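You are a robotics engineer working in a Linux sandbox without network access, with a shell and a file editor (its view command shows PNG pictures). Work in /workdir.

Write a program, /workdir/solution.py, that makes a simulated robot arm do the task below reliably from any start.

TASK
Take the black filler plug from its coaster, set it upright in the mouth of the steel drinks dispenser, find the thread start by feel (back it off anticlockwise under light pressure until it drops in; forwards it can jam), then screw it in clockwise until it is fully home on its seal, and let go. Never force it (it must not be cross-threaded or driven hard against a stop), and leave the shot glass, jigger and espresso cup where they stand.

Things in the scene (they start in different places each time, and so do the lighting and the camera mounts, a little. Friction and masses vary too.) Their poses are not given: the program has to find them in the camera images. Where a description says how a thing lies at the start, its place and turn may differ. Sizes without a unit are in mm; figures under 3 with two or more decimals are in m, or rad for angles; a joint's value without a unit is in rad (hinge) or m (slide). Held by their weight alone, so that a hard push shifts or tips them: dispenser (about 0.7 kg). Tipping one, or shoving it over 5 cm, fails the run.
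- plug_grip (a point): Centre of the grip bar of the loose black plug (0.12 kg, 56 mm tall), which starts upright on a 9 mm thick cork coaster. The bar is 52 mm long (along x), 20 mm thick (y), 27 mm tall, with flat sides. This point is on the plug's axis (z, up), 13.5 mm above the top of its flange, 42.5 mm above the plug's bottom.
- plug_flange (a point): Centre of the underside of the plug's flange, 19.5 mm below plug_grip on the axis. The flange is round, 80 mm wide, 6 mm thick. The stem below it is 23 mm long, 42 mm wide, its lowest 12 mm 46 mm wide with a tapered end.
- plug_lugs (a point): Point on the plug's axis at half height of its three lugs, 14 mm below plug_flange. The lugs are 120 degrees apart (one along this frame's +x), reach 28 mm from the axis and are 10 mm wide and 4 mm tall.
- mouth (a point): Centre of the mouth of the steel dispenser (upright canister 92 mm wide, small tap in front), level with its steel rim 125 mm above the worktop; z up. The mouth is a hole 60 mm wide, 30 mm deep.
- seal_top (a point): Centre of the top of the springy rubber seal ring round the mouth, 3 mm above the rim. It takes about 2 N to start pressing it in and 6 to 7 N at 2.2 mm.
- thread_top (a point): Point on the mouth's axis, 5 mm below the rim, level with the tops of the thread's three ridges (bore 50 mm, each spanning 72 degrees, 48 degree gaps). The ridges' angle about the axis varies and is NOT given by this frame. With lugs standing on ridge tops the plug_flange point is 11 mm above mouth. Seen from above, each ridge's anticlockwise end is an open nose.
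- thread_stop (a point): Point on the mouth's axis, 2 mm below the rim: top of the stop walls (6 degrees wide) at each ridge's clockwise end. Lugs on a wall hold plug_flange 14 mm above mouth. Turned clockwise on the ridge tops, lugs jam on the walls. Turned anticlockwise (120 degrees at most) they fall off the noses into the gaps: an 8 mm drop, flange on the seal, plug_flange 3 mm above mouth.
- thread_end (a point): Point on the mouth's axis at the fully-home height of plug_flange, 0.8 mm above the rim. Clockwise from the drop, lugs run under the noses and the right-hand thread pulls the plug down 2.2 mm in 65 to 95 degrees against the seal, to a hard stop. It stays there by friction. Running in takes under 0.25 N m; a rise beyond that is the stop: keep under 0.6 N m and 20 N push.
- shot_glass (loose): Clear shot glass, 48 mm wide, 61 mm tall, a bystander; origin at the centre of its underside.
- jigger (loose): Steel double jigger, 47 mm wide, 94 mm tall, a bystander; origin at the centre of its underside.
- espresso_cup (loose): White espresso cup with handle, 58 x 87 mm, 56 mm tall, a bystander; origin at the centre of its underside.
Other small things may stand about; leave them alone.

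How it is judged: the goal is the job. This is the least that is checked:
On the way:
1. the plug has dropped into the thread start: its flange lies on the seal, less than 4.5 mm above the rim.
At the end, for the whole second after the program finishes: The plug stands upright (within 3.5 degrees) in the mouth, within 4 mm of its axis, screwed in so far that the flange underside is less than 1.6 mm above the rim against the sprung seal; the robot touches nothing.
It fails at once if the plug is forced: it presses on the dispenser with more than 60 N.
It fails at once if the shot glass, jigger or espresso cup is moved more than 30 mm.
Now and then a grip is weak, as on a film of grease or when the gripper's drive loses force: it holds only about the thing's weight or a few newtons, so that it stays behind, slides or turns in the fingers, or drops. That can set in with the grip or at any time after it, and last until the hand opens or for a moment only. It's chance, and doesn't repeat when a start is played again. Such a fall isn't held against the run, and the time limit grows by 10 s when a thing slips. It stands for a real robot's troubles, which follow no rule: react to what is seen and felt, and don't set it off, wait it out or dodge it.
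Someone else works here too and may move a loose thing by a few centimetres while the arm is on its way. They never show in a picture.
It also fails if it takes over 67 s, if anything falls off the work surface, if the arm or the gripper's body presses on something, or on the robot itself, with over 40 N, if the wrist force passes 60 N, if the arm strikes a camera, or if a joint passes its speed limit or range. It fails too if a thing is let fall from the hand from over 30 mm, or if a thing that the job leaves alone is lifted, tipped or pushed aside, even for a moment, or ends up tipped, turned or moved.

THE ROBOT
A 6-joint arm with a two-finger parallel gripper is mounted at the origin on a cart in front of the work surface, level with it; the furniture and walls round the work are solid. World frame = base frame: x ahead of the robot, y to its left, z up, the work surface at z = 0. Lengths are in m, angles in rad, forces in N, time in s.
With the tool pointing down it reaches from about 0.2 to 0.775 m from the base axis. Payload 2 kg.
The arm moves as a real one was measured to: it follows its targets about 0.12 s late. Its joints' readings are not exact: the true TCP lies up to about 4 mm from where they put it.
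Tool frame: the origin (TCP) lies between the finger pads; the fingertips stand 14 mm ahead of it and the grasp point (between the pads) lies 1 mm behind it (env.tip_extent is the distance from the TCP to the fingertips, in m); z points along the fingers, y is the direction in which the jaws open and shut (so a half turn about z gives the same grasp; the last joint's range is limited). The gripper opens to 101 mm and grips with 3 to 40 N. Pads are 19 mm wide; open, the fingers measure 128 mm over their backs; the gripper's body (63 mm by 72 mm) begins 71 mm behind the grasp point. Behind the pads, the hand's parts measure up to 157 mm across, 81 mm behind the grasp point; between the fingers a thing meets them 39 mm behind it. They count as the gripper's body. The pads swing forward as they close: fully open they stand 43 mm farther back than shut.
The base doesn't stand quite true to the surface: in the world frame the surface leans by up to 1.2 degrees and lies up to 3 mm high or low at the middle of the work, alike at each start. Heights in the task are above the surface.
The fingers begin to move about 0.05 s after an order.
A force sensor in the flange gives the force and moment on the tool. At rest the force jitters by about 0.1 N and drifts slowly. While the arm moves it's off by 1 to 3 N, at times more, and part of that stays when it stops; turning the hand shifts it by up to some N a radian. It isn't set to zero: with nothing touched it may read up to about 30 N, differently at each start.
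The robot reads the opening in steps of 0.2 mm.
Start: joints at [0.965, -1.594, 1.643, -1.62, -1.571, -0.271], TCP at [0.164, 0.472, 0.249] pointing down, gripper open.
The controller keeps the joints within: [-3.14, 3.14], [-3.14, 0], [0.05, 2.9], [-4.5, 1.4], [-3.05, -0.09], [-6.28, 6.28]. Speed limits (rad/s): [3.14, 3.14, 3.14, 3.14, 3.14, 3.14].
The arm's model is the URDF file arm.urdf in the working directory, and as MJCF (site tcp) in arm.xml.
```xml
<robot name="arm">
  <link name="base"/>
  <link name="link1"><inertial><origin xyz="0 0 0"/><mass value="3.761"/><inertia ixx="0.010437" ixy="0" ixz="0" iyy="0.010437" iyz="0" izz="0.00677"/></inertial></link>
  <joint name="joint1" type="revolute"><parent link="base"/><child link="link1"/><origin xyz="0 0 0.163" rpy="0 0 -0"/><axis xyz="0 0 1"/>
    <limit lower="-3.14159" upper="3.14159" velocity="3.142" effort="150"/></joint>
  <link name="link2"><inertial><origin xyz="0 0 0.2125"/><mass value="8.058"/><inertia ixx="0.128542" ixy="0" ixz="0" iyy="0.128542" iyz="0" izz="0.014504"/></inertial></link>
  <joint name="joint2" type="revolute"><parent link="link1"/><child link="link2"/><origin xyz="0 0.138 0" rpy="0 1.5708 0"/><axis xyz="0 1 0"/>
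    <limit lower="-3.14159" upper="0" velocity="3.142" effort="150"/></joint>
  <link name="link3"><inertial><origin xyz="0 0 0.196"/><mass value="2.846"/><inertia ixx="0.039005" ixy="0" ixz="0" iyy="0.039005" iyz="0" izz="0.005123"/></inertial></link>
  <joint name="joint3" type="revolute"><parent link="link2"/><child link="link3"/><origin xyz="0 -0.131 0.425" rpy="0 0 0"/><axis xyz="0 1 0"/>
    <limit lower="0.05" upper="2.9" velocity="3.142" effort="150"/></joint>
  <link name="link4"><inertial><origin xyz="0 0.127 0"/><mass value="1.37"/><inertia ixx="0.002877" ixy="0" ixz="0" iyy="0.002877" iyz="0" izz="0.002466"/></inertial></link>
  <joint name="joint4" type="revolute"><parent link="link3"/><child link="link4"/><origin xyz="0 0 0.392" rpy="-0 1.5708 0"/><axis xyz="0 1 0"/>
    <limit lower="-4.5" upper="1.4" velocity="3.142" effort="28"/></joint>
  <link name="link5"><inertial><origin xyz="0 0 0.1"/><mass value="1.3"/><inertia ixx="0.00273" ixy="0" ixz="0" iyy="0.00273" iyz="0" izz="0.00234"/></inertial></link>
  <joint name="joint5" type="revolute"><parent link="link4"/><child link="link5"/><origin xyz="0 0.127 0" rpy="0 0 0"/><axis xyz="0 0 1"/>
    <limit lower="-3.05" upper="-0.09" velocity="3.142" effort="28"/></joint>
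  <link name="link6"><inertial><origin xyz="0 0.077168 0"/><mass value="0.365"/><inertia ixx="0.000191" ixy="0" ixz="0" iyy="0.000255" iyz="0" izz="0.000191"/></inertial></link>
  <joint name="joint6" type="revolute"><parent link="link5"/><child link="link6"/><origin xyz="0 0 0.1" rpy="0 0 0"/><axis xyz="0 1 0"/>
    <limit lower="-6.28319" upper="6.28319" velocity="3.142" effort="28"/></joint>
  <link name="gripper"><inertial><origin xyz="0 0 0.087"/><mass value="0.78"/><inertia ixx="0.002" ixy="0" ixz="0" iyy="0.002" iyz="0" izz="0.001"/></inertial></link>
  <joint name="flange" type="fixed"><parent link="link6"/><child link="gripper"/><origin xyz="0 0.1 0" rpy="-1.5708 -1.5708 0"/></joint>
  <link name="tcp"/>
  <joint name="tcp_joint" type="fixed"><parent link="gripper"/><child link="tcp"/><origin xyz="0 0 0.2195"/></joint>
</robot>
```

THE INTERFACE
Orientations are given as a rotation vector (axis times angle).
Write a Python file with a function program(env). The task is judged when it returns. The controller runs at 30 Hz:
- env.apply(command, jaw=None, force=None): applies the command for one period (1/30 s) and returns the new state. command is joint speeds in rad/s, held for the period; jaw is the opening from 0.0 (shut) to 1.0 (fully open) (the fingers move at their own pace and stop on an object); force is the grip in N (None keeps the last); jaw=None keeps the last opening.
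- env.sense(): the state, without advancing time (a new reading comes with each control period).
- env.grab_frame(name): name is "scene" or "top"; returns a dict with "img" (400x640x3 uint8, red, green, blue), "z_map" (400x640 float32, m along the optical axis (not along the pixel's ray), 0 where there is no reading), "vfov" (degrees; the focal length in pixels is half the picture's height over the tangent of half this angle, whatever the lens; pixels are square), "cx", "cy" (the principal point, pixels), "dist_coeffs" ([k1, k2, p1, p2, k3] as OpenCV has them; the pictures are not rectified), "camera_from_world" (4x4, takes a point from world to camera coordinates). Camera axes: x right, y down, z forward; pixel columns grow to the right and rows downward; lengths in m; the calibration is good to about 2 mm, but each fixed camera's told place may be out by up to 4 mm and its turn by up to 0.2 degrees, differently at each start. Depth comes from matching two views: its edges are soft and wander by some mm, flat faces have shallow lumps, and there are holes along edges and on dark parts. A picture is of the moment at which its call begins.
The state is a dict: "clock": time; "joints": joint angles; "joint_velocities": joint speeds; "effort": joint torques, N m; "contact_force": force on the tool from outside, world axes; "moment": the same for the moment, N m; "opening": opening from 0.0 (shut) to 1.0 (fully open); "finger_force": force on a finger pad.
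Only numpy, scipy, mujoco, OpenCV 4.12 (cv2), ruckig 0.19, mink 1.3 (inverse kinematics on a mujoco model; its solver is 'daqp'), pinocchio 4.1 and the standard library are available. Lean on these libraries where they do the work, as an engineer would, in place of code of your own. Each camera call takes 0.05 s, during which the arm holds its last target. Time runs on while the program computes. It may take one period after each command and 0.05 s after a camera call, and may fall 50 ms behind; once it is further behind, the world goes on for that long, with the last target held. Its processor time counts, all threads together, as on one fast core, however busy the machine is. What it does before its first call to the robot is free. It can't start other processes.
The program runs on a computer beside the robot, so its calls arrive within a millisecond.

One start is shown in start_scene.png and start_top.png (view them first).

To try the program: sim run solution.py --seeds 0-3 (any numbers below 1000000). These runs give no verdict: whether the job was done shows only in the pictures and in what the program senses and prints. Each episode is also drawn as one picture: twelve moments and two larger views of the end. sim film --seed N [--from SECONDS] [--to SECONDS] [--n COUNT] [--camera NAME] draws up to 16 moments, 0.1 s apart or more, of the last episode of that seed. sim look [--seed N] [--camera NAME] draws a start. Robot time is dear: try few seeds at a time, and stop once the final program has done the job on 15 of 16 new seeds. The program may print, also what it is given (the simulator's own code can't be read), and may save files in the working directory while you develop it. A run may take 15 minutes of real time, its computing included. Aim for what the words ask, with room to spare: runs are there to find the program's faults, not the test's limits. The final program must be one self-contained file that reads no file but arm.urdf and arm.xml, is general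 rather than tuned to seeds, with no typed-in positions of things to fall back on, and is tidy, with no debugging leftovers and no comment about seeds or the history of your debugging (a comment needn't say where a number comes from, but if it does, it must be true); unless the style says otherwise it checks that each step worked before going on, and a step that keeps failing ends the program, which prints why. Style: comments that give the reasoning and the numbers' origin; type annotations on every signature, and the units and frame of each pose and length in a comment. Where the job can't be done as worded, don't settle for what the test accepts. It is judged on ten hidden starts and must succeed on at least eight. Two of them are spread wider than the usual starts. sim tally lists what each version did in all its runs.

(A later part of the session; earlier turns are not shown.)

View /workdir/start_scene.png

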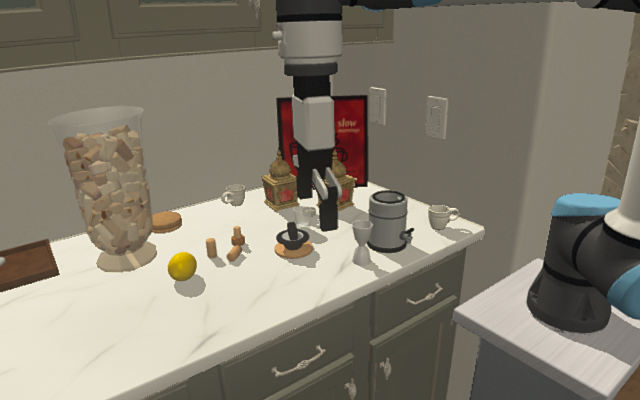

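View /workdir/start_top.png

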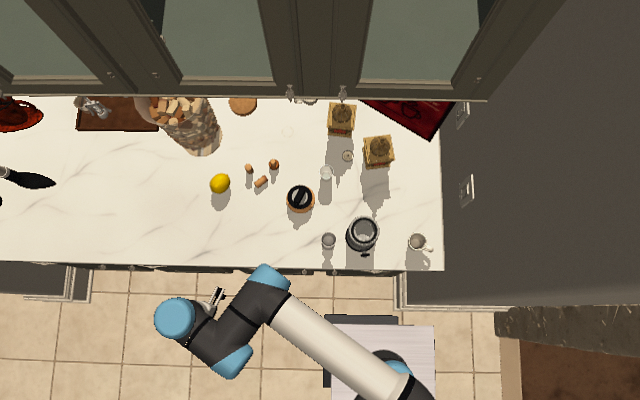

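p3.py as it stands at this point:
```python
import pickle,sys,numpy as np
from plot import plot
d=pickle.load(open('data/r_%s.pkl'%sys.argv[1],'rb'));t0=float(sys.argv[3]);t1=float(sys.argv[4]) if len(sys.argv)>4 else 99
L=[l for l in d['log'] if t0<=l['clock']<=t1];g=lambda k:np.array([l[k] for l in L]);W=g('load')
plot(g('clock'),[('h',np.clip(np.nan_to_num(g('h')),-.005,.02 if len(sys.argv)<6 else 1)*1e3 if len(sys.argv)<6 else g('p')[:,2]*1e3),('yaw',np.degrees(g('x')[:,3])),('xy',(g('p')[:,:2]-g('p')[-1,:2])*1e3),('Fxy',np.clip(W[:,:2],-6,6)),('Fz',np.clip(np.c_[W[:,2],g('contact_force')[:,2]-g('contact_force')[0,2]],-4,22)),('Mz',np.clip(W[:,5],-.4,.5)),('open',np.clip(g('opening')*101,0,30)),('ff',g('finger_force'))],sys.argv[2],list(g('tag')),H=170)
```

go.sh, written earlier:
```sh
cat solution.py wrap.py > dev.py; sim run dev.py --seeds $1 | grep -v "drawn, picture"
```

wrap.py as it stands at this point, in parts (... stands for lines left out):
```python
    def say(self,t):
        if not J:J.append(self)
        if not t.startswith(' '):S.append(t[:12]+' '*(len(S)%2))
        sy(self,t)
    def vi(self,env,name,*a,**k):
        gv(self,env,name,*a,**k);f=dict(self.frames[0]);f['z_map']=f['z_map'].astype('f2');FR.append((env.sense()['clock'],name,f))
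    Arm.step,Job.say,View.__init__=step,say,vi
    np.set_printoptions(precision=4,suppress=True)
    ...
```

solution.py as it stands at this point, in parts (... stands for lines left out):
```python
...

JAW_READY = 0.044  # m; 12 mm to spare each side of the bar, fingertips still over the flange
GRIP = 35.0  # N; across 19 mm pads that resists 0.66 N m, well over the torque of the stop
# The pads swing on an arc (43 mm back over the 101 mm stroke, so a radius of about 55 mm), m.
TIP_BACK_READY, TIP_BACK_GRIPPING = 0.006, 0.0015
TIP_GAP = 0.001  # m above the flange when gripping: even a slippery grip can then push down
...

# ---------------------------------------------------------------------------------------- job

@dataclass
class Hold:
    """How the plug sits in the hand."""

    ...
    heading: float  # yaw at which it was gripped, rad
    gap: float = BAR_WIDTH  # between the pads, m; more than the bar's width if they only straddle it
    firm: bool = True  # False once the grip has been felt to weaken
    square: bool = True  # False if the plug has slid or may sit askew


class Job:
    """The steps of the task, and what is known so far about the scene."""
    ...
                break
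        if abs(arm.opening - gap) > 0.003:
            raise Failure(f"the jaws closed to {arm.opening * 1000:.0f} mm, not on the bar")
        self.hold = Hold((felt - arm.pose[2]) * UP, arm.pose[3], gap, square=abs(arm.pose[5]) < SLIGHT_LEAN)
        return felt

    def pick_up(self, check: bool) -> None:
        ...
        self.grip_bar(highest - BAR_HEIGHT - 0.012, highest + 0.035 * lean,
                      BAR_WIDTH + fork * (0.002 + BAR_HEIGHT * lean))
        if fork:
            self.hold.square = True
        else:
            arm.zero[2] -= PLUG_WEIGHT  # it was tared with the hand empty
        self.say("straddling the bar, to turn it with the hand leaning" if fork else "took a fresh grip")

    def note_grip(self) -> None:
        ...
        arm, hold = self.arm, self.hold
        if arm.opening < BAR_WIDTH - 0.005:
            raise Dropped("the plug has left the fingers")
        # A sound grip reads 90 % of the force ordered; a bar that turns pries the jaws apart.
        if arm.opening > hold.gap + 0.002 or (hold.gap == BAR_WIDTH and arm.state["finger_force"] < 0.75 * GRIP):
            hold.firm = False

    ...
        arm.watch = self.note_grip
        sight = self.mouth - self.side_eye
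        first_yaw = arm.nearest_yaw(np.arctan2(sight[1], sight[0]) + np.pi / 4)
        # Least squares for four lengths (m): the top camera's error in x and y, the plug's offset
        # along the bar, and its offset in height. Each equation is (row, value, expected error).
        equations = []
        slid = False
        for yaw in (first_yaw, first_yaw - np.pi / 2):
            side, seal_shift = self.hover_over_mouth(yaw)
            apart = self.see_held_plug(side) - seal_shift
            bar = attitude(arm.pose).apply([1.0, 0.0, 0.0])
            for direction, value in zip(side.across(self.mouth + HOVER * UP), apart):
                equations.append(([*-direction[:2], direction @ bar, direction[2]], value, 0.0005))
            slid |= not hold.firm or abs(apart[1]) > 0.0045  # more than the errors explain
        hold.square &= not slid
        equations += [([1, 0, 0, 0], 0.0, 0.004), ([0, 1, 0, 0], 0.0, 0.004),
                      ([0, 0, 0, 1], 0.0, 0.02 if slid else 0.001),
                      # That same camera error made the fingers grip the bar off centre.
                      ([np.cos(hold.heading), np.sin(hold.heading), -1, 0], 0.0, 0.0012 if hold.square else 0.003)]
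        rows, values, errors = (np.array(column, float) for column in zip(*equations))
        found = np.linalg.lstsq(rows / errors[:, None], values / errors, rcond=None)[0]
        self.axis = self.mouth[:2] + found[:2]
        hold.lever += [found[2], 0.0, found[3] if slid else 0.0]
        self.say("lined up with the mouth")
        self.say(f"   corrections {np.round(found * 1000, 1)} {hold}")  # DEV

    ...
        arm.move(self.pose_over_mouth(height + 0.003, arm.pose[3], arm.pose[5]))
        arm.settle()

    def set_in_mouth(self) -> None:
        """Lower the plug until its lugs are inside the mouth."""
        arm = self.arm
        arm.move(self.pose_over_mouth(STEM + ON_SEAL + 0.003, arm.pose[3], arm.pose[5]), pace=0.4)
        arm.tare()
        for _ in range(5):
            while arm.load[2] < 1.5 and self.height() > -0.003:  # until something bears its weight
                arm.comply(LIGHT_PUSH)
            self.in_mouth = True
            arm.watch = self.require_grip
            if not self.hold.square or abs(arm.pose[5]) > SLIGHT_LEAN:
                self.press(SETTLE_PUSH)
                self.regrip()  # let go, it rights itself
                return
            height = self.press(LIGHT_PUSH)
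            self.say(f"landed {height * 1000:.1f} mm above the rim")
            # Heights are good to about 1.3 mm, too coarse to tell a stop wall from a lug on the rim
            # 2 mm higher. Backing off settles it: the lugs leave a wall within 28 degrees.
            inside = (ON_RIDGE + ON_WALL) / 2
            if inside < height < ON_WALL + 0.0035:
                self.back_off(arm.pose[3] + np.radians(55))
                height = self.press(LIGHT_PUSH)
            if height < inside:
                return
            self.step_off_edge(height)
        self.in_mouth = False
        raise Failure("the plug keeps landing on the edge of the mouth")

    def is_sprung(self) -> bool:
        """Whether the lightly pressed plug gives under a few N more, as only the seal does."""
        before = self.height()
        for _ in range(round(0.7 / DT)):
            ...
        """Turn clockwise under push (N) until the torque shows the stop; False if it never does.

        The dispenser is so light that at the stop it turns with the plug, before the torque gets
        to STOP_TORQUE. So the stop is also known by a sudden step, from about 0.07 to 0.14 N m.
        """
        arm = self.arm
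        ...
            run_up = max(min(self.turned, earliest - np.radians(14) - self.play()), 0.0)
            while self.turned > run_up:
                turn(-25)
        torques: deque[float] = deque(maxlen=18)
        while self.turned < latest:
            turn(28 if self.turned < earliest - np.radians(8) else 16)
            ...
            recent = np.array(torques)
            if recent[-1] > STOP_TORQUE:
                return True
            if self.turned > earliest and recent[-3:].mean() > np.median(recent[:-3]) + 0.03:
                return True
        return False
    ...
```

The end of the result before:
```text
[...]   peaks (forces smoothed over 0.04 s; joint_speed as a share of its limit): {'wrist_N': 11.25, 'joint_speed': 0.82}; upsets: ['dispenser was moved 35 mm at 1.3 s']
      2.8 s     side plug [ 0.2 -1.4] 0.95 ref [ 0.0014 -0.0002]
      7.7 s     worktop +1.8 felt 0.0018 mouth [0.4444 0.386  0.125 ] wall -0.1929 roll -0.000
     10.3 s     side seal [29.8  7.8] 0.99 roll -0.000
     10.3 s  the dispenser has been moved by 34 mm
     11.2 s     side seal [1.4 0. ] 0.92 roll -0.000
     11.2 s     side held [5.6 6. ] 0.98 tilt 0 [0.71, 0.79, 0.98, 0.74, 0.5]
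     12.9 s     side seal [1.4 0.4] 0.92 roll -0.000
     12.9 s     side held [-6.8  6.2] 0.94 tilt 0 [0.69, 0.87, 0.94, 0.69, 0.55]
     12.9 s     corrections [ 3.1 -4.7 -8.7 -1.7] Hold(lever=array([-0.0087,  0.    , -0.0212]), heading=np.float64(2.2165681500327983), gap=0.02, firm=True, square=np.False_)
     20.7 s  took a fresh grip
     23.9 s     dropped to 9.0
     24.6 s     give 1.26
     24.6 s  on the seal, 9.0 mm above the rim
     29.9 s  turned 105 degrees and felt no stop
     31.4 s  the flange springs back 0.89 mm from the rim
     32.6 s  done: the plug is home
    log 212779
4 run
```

```bash
cd /workdir; python p3.py 181589 pics/a.png 12 27; python p3.py 173392 pics/b.png 13 40; sim film --seed 114 --from 15 --to 26 --n 1 --camera scene;  python - <<'E'
s=open('wrap.py').read()
s=s.replace("        sy(self,t)\n","        sy(self,t)\n        if _os.path.exists('SNAP') and any(k in t for k in('fresh','straddl','drop','on the seal','gripped')):View(self.env,'scene',np.eye(4),1)\n")
open('wrap.py','w').write(s)
E
```

View /workdir/pics/a.png

View /workdir/pics/b.png

```text
picture: /workdir/pics/part_2_114.png
```

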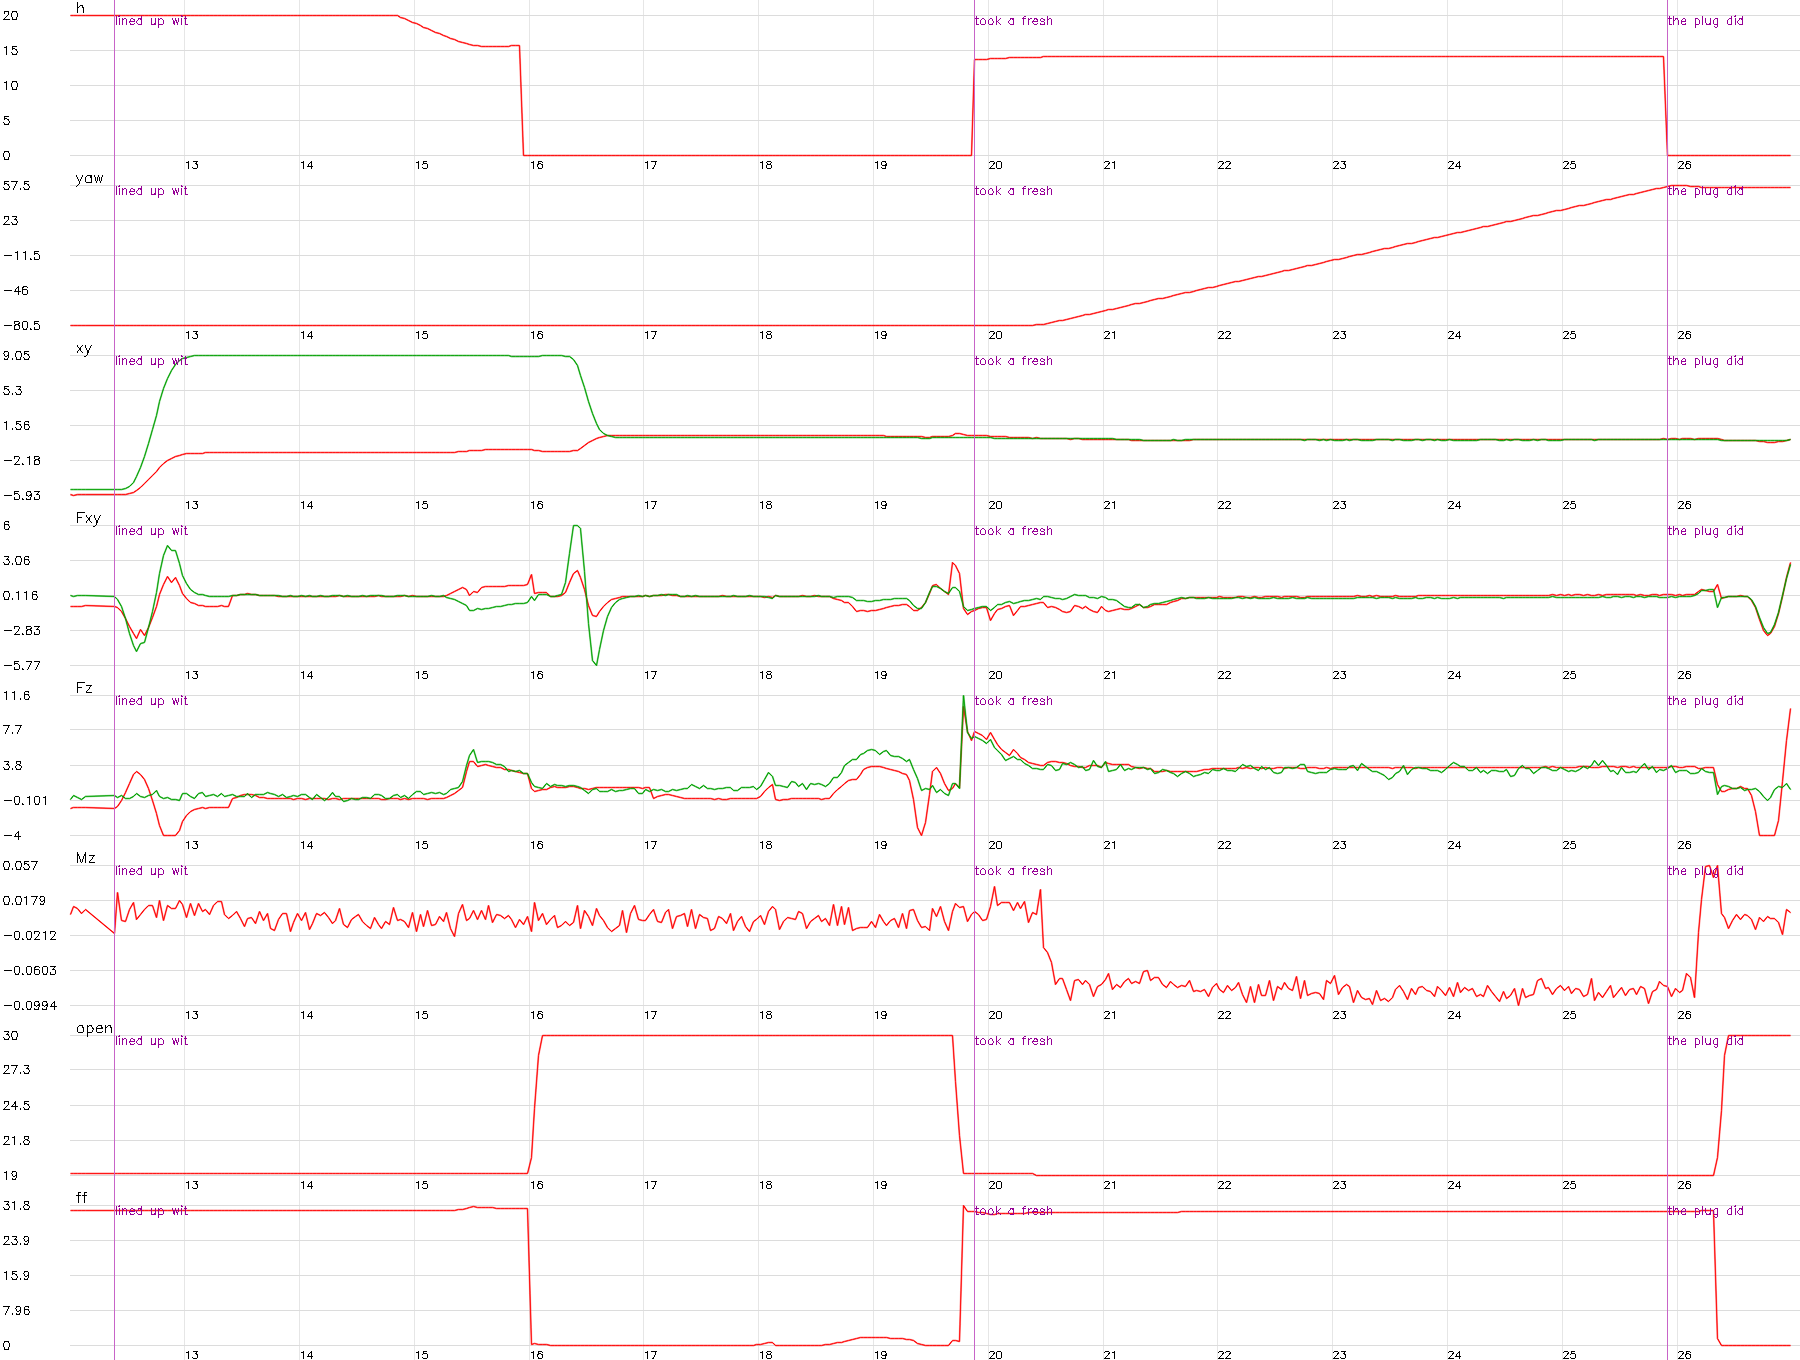

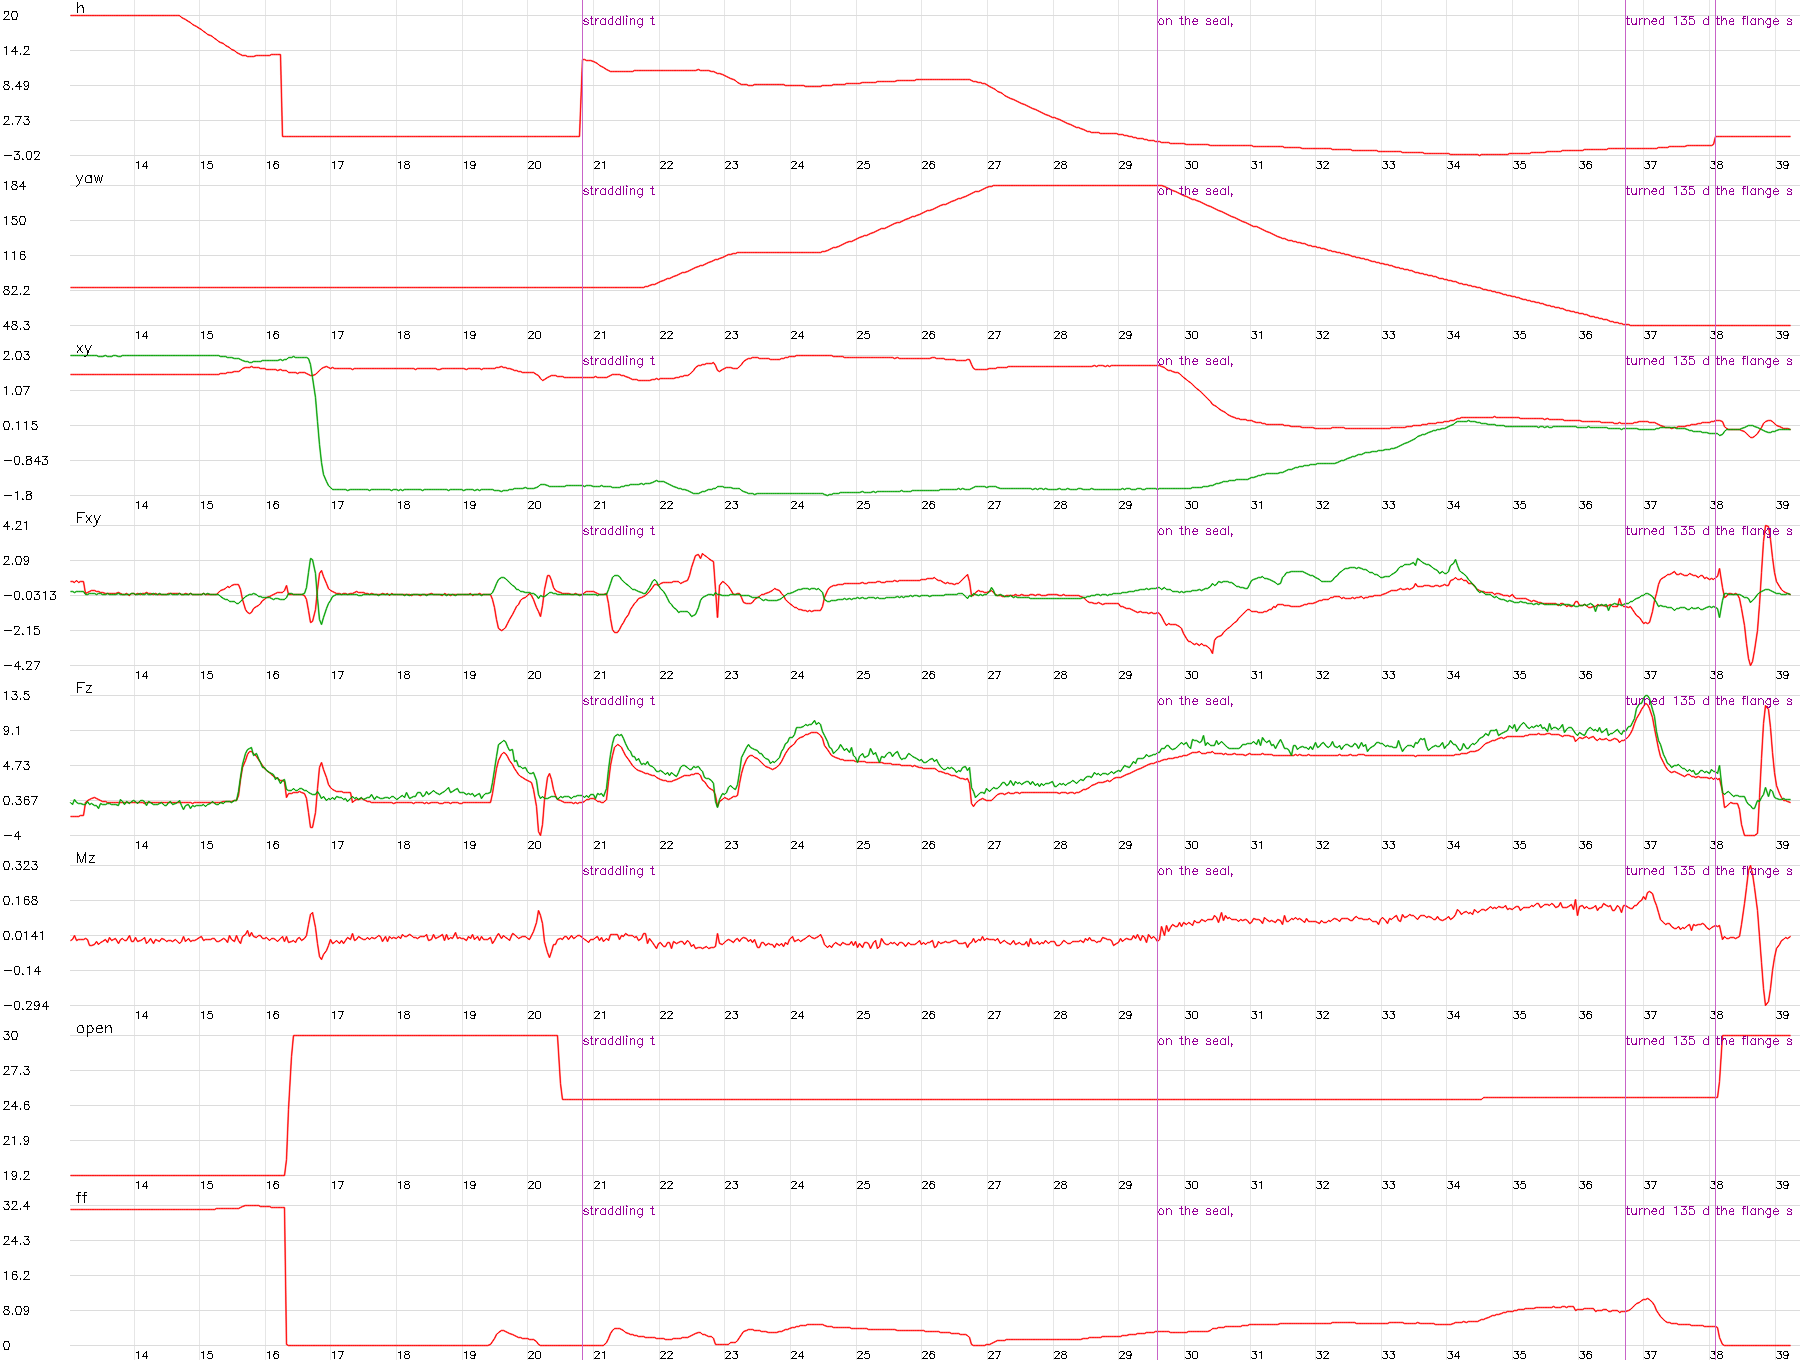

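```bash
cd /workdir; python p3.py 212779 pics/a.png 12 33; python - <<'E'
s=open('solution.py').read()
def R(a,b):
    global s
    assert s.count(a)==1,(s.count(a),a)
    s=s.replace(a,b)
a=s.index("        # Least squares for four lengths");b=s.index('        self.say("lined up with the mouth")')
s=s[:a]+'''        # Least squares for four lengths (m): the top camera's error in x and y, the plug's offset
        # along the bar, and its offset in height. Each equation is (row, value, expected error).
        equations = [([1, 0, 0, 0], 0.0, 0.005), ([0, 1, 0, 0], 0.0, 0.005),
                     # That same camera error made the fingers grip the bar off centre.
                     ([np.cos(hold.heading), np.sin(hold.heading), -1, 0], 0.0, 0.0015)]
        for yaw in (first_yaw, first_yaw - np.pi / 2):
            side, seal_shift = self.hover_over_mouth(yaw)
            apart = self.see_held_plug(side) - seal_shift
            bar = attitude(arm.pose).apply([1.0, 0.0, 0.0])
            for direction, value in zip(side.across(self.mouth + HOVER * UP), apart):
                equations.append(([*-direction[:2], direction @ bar, direction[2]], value, 0.0005))
        # Height and distance look much alike from the side. The height is known to 0.7 mm from
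        # the pick-up, unless the plug has slid down since, which a fit with the height free shows.
        found = solve_weighted(equations + [([0, 0, 0, 1], 0.0, 0.02)])
        if found[3] < (-0.005 if hold.firm else -0.002):
            hold.square, hold.slid = False, -found[3]
        else:
            found = solve_weighted(equations + [([0, 0, 0, 1], 0.0, 0.0007)])
        self.axis = self.mouth[:2] + found[:2]
        hold.lever += [found[2], 0.0, -hold.slid]
'''+s[b:]
R('''    square: bool = True  # False if the plug has slid or may sit askew
''','''    square: bool = True  # False if the plug has slid or may sit askew
    slid: float = 0.0  # how far it was seen to have slid down, m
''')
R('''@dataclass
class Hold''','''def solve_weighted(equations: list[tuple[list[float], float, float]]) -> Array:
    """Least-squares solution of linear equations, each given as (row, value, expected error)."""
    rows, values, errors = (np.array(column, float) for column in zip(*equations))
    return np.linalg.lstsq(rows / errors[:, None], values / errors, rcond=None)[0]


@dataclass
class Hold''')
a=s.index("    def set_in_mouth");b=s.index("    def is_sprung")
s=s[:a]+'''    def set_in_mouth(self) -> None:
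        """Lower the plug until its lugs are inside the mouth, and take a fresh hold if need be."""
        arm, hold = self.arm, self.hold
        arm.move(self.pose_over_mouth(STEM + ON_SEAL + 0.003, arm.pose[3], arm.pose[5]), pace=0.4)
        arm.tare()
        if arm.state["finger_force"] < WEAK_GRIP:  # pressing will slide the bar back up
            hold.lever[2] += hold.slid
        upright = hold.square and abs(arm.pose[5]) < SLIGHT_LEAN
        inside = (ON_RIDGE + ON_WALL) / 2
        for _ in range(5):
            height = self.press(LIGHT_PUSH)
            self.say(f"landed {height * 1000:.1f} mm above the rim")
            # Heights are good to about 1.3 mm, too coarse to tell a stop wall from a lug on the rim
            # 2 mm higher. Backing off settles it: the lugs leave a wall within 28 degrees. A tilted
            # plug stands up to 5 mm higher, and is only surely inside once it drops into the gaps.
            highest, turn = (ON_WALL + 0.0035, 55) if upright else (ON_WALL + 0.006, 125)
            limit = arm.pose[3] + np.radians(turn)
            while inside < height < highest and arm.pose[3] < limit:
                self.back_off(limit)
                height = self.press(LIGHT_PUSH)
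            if height < inside:
                self.in_mouth = True
                # Only now is it safe to let go: with a lug on the rim it would tip in and jam.
                if not (upright and hold.firm):
                    self.regrip()
                return
            self.step_off_edge(height)
        raise Failure("the plug keeps landing on the edge of the mouth")

'''+s[b:]
R('''        # A sound grip reads 90 % of the force ordered; a bar that turns pries the jaws apart.
''','''        # A bar that turns in the fingers pries them apart.
''')
R('arm.state["finger_force"] < 0.75 * GRIP','arm.state["finger_force"] < WEAK_GRIP')
R('''# The pads swing on an arc''','''WEAK_GRIP = 26.0  # N on a pad; a sound grip reads 30 to 33
# The pads swing on an arc''')
R("torques: deque[float] = deque(maxlen=18)","torques: deque[float] = deque(maxlen=50)")
R("np.median(recent[:-3]) + 0.03:","np.median(recent[:-3]) + 0.032:")
R("known by a sudden step, from","known by a step, from")
R('''square=abs(arm.pose[5]) < SLIGHT_LEAN)
''','''
                         # Closing jaws square the plug to a leaning hand, but not along the bar.
                         square=abs(arm.pose[5] * np.sin(arm.pose[3])) < SLIGHT_LEAN)
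''')
R("arm.pose[3], gap, \n","arm.pose[3], gap,\n")
R('''        if fork:
            self.hold.square = True
        else:
''','''        if not fork:
''')
open('solution.py','w').write(s)
E
bash go.sh 25,120,114,24,100,142,156,146 | grep -v "plug?\|printed\|lined up\|gripped\|side seal"
```

View /workdir/pics/a.png

```text
seed 25: ran (33.22 s, 0.47 s of it while the program computed)
  peaks (forces smoothed over 0.04 s; joint_speed as a share of its limit): {'wrist_N': 12.39, 'joint_speed': 0.63}
      2.5 s     side plug [4.2 2.6] 0.99 ref [0.0054 0.0032]
      7.5 s     worktop +1.3 felt 0.0013 mouth [ 0.5735 -0.0829  0.125 ] wall -0.1977 roll -0.000
      9.7 s     side held [6.8 4. ] 0.98 tilt 0 [0.8, 0.86, 0.98, 0.74, 0.46]
     11.5 s     side held [10.2  4. ] 0.98 tilt 0 [0.8, 0.88, 0.98, 0.73, 0.47]
     11.5 s     corrections [ 4.1 -0.   2.2 -0.5] Hold(lever=array([ 0.0022,  0.    , -0.0195]), heading=np.float64(1.2217304763960308), gap=0.02, firm=True, square=np.True_, slid=0.0)
     15.4 s  landed 15.0 mm above the rim
     23.8 s  straddling the bar, to turn it with the hand leaning
     25.5 s     give 1.21
     25.5 s  on the seal, 3.7 mm above the rim
     29.2 s  turned 81 degrees to a stop
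     30.8 s  the flange springs back 0.89 mm from the rim
     31.9 s  done: the plug is home
    log 217559
seed 120: ran (37.13 s, 0.48 s of it while the program computed)
  peaks (forces smoothed over 0.04 s; joint_speed as a share of its limit): {'wrist_N': 12.91, 'joint_speed': 0.79}
      2.4 s     side plug [-4.  -2.4] 0.95 ref [-0.0036 -0.0022]
      7.3 s     worktop +2.3 felt 0.0023 mouth [ 0.4881 -0.0843  0.125 ] wall -0.2036 roll -0.000
     10.1 s     side held [ 1.4 -4. ] 0.97 tilt 0 [0.52, 0.77, 0.97, 0.84, 0.78]
     11.8 s     side held [ 1.2 -4.2] 0.99 tilt 0 [0.55, 0.8, 0.99, 0.86, 0.8]
     11.8 s     corrections [1.2 5.9 0.1 1. ] Hold(lever=array([ 0.0001,  0.    , -0.0195]), heading=np.float64(2.722713633111154), gap=0.02, firm=True, square=np.True_, slid=0.0)
     15.7 s  landed 15.4 mm above the rim
     22.2 s  straddling the bar, to turn it with the hand leaning
     23.9 s     give 0.28
     28.1 s     dropped to 0.3
     28.8 s     give 1.19
     28.8 s  on the seal, 0.3 mm above the rim
     33.3 s  turned 92 degrees to a stop
     34.7 s  the flange springs back 0.89 mm from the rim
     35.8 s  done: the plug is home
    log 173392
seed 114: ran (29.48 s, 0.47 s of it while the program computed)
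  peaks (forces smoothed over 0.04 s; joint_speed as a share of its limit): {'wrist_N': 11.36, 'joint_speed': 0.63}
      2.9 s     side plug [-10.    2.8] 0.97 ref [-0.0096  0.0012]
      7.8 s     worktop +2.0 felt 0.0020 mouth [0.3943 0.3304 0.125 ] wall -0.1989 roll -0.045
     10.3 s     side held [-8.2 -0.4] 0.87 tilt 0 [0.78, 0.82, 0.87, 0.51, 0.49]
     12.1 s     side held [ 4.4 -0.6] 0.82 tilt 0 [0.72, 0.8, 0.82, 0.51, 0.44]
     12.1 s     corrections [6.7 5.3 8.7 0.5] Hold(lever=array([ 0.0087,  0.    , -0.0195]), heading=np.float64(0.1047197551196597), gap=0.02, firm=True, square=np.True_, slid=0.0)
     16.6 s  landed 10.8 mm above the rim
     21.2 s     dropped to 2.1
     21.9 s     give 1.11
     21.9 s  on the seal, 2.1 mm above the rim
     25.6 s  turned 80 degrees to a stop
     27.0 s  the flange springs back 0.77 mm from the rim
     28.2 s  done: the plug is home
    log 181589
seed 24: ran (28.75 s, 0.67 s of it while the program computed)
  peaks (forces smoothed over 0.04 s; joint_speed as a share of its limit): {'wrist_N': 10.94, 'joint_speed': 0.82}; upsets: ['dispenser was moved 35 mm at 1.4 s']
      2.8 s     side plug [ 0.2 -1.4] 0.95 ref [ 0.0014 -0.0002]
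      7.7 s     worktop +1.8 felt 0.0018 mouth [0.4444 0.386  0.125 ] wall -0.1929 roll -0.000
     10.3 s  the dispenser has been moved by 34 mm
     11.2 s     side held [5.6 6. ] 0.97 tilt 0 [0.71, 0.79, 0.97, 0.74, 0.5]
     13.1 s     side held [-6.4  6.2] 0.94 tilt 0 [0.7, 0.87, 0.94, 0.69, 0.55]
     13.1 s     corrections [ 6.1 -6.2 -8.4 -0.5] Hold(lever=array([-0.0084,  0.    , -0.0195]), heading=np.float64(2.2165681500327983), gap=0.02, firm=True, square=np.True_, slid=0.0)
     17.4 s  landed 11.6 mm above the rim
     20.6 s     dropped to 3.2
     21.2 s     give 1.18
     21.2 s  on the seal, 3.2 mm above the rim
     24.6 s  turned 75 degrees to a stop
     26.3 s  the flange springs back 0.92 mm from the rim
     27.4 s  done: the plug is home
    log 212779
seed 100: ran (28.24 s, 0.62 s of it while the program computed)
  peaks (forces smoothed over 0.04 s; joint_speed as a share of its limit): {'wrist_N': 10.72, 'joint_speed': 0.82}
      2.6 s     side plug [-4.6  0.4] 0.96 ref [-0.0024  0.0008]
      8.2 s     worktop -1.6 felt -0.0016 mouth [ 0.5698 -0.044   0.125 ] wall -0.2037 roll 0.000
     10.5 s     side held [7.  1.6] 0.97 tilt 0 [0.56, 0.77, 0.97, 0.8, 0.72]
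     12.4 s     side held [-0.8  2. ] 0.83 tilt 0 [0.48, 0.66, 0.83, 0.7, 0.66]
     12.4 s     corrections [ 2.   5.2  5.5 -0.3] Hold(lever=array([ 0.0055,  0.    , -0.0195]), heading=np.float64(1.7627825445142729), gap=0.02, firm=True, square=np.True_, slid=0.0)
     17.1 s  landed 10.4 mm above the rim
     20.1 s     dropped to 1.9
     20.8 s     give 1.14
     20.8 s  on the seal, 1.9 mm above the rim
     24.3 s  turned 77 degrees to a stop
     25.8 s  the flange springs back 0.81 mm from the rim
     26.9 s  done: the plug is home
    log 215924
seed 142: ran (33.14 s, 0.69 s of it while the program computed)
  peaks (forces smoothed over 0.04 s; joint_speed as a share of its limit): {'wrist_N': 11.1, 'joint_speed': 0.82}
      3.0 s     side plug [ 1.4 -0.8] 0.96 ref [0.004  0.0006]
      7.8 s     worktop +3.4 felt 0.0034 mouth [0.5154 0.3176 0.125 ] wall -0.1933 roll -0.061
     10.3 s     side held [2.  2.8] 0.82 tilt -6 [0.67, 0.82, 0.76, 0.58, 0.48]
     12.2 s     side held [-4.6  2.8] 0.85 tilt -6 [0.8, 0.85, 0.78, 0.65, 0.52]
     12.2 s     corrections [-0.1 -5.6 -4.6 -0.5] Hold(lever=array([-0.0046,  0.    , -0.0195]), heading=np.float64(1.884955592153876), gap=0.02, firm=True, square=np.False_, slid=0.0)
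     16.2 s  landed 13.7 mm above the rim
     24.5 s  took a fresh grip
     25.6 s     give 1.25
     25.6 s  on the seal, 1.5 mm above the rim
     29.0 s  turned 74 degrees to a stop
     30.7 s  the flange springs back 0.82 mm from the rim
     31.8 s  done: the plug is home
    log 192762
seed 156: ran (25.87 s, 0.72 s of it while the program computed)
  peaks (forces smoothed over 0.04 s; joint_speed as a share of its limit): {'wrist_N': 11.98, 'joint_speed': 0.63}; upsets: ['dispenser was moved 20 mm at 9.4 s']
      2.9 s     side plug [-5.8  1.6] 0.98 ref [-0.0064  0.0002]
      7.6 s     worktop +2.9 felt 0.0029 mouth [0.4562 0.2164 0.125 ] wall -0.2042 roll 0.000
      9.9 s  the dispenser has been moved by 20 mm
     10.8 s     side held [-0.6 -1.2] 0.83 tilt 0 [0.7, 0.74, 0.83, 0.53, 0.46]
     12.6 s     side held [-1.  -1.2] 0.84 tilt 0 [0.81, 0.84, 0.84, 0.57, 0.5]
     12.6 s     corrections [ 0.6  6.8 -0.3  0.4] Hold(lever=array([-0.0003,  0.    , -0.0195]), heading=np.float64(-0.17453292519943275), gap=0.02, firm=True, square=np.True_, slid=0.0)
     18.1 s  landed 2.9 mm above the rim
     19.0 s     give 1.15
     19.0 s  on the seal, 2.9 mm above the rim
     22.2 s  turned 71 degrees to a stop
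     23.4 s  the flange springs back 0.72 mm from the rim
     24.6 s  done: the plug is home
    log 193119
seed 146: ran (29.77 s, 0.58 s of it while the program computed)
  peaks (forces smoothed over 0.04 s; joint_speed as a share of its limit): {'wrist_N': 11.57, 'joint_speed': 0.81}
      2.5 s     side plug [-3.8 -1.4] 0.82 ref [-0.0034  0.0006]
      7.4 s     worktop +1.8 felt 0.0018 mouth [0.5208 0.1229 0.125 ] wall -0.1946 roll -0.000
      9.8 s     side held [-6.   0.2] 0.65 tilt 0 [0.34, 0.46, 0.65, 0.54, 0.5]
     11.6 s     side held [-1.4  0.2] 0.62 tilt 0 [0.34, 0.44, 0.62, 0.58, 0.55]
     11.6 s     corrections [ 1.8 -1.9 -3.3  0.5] Hold(lever=array([-0.0033,  0.    , -0.0195]), heading=np.float64(1.6580627893946132), gap=0.02, firm=True, square=np.True_, slid=0.0)
     15.8 s  landed 13.7 mm above the rim
     21.7 s     dropped to 2.4
     22.4 s     give 1.16
     22.4 s  on the seal, 2.4 mm above the rim
     25.9 s  turned 77 degrees to a stop
     27.3 s  the flange springs back 0.89 mm from the rim
     28.5 s  done: the plug is home
    log 240049
8 run
```

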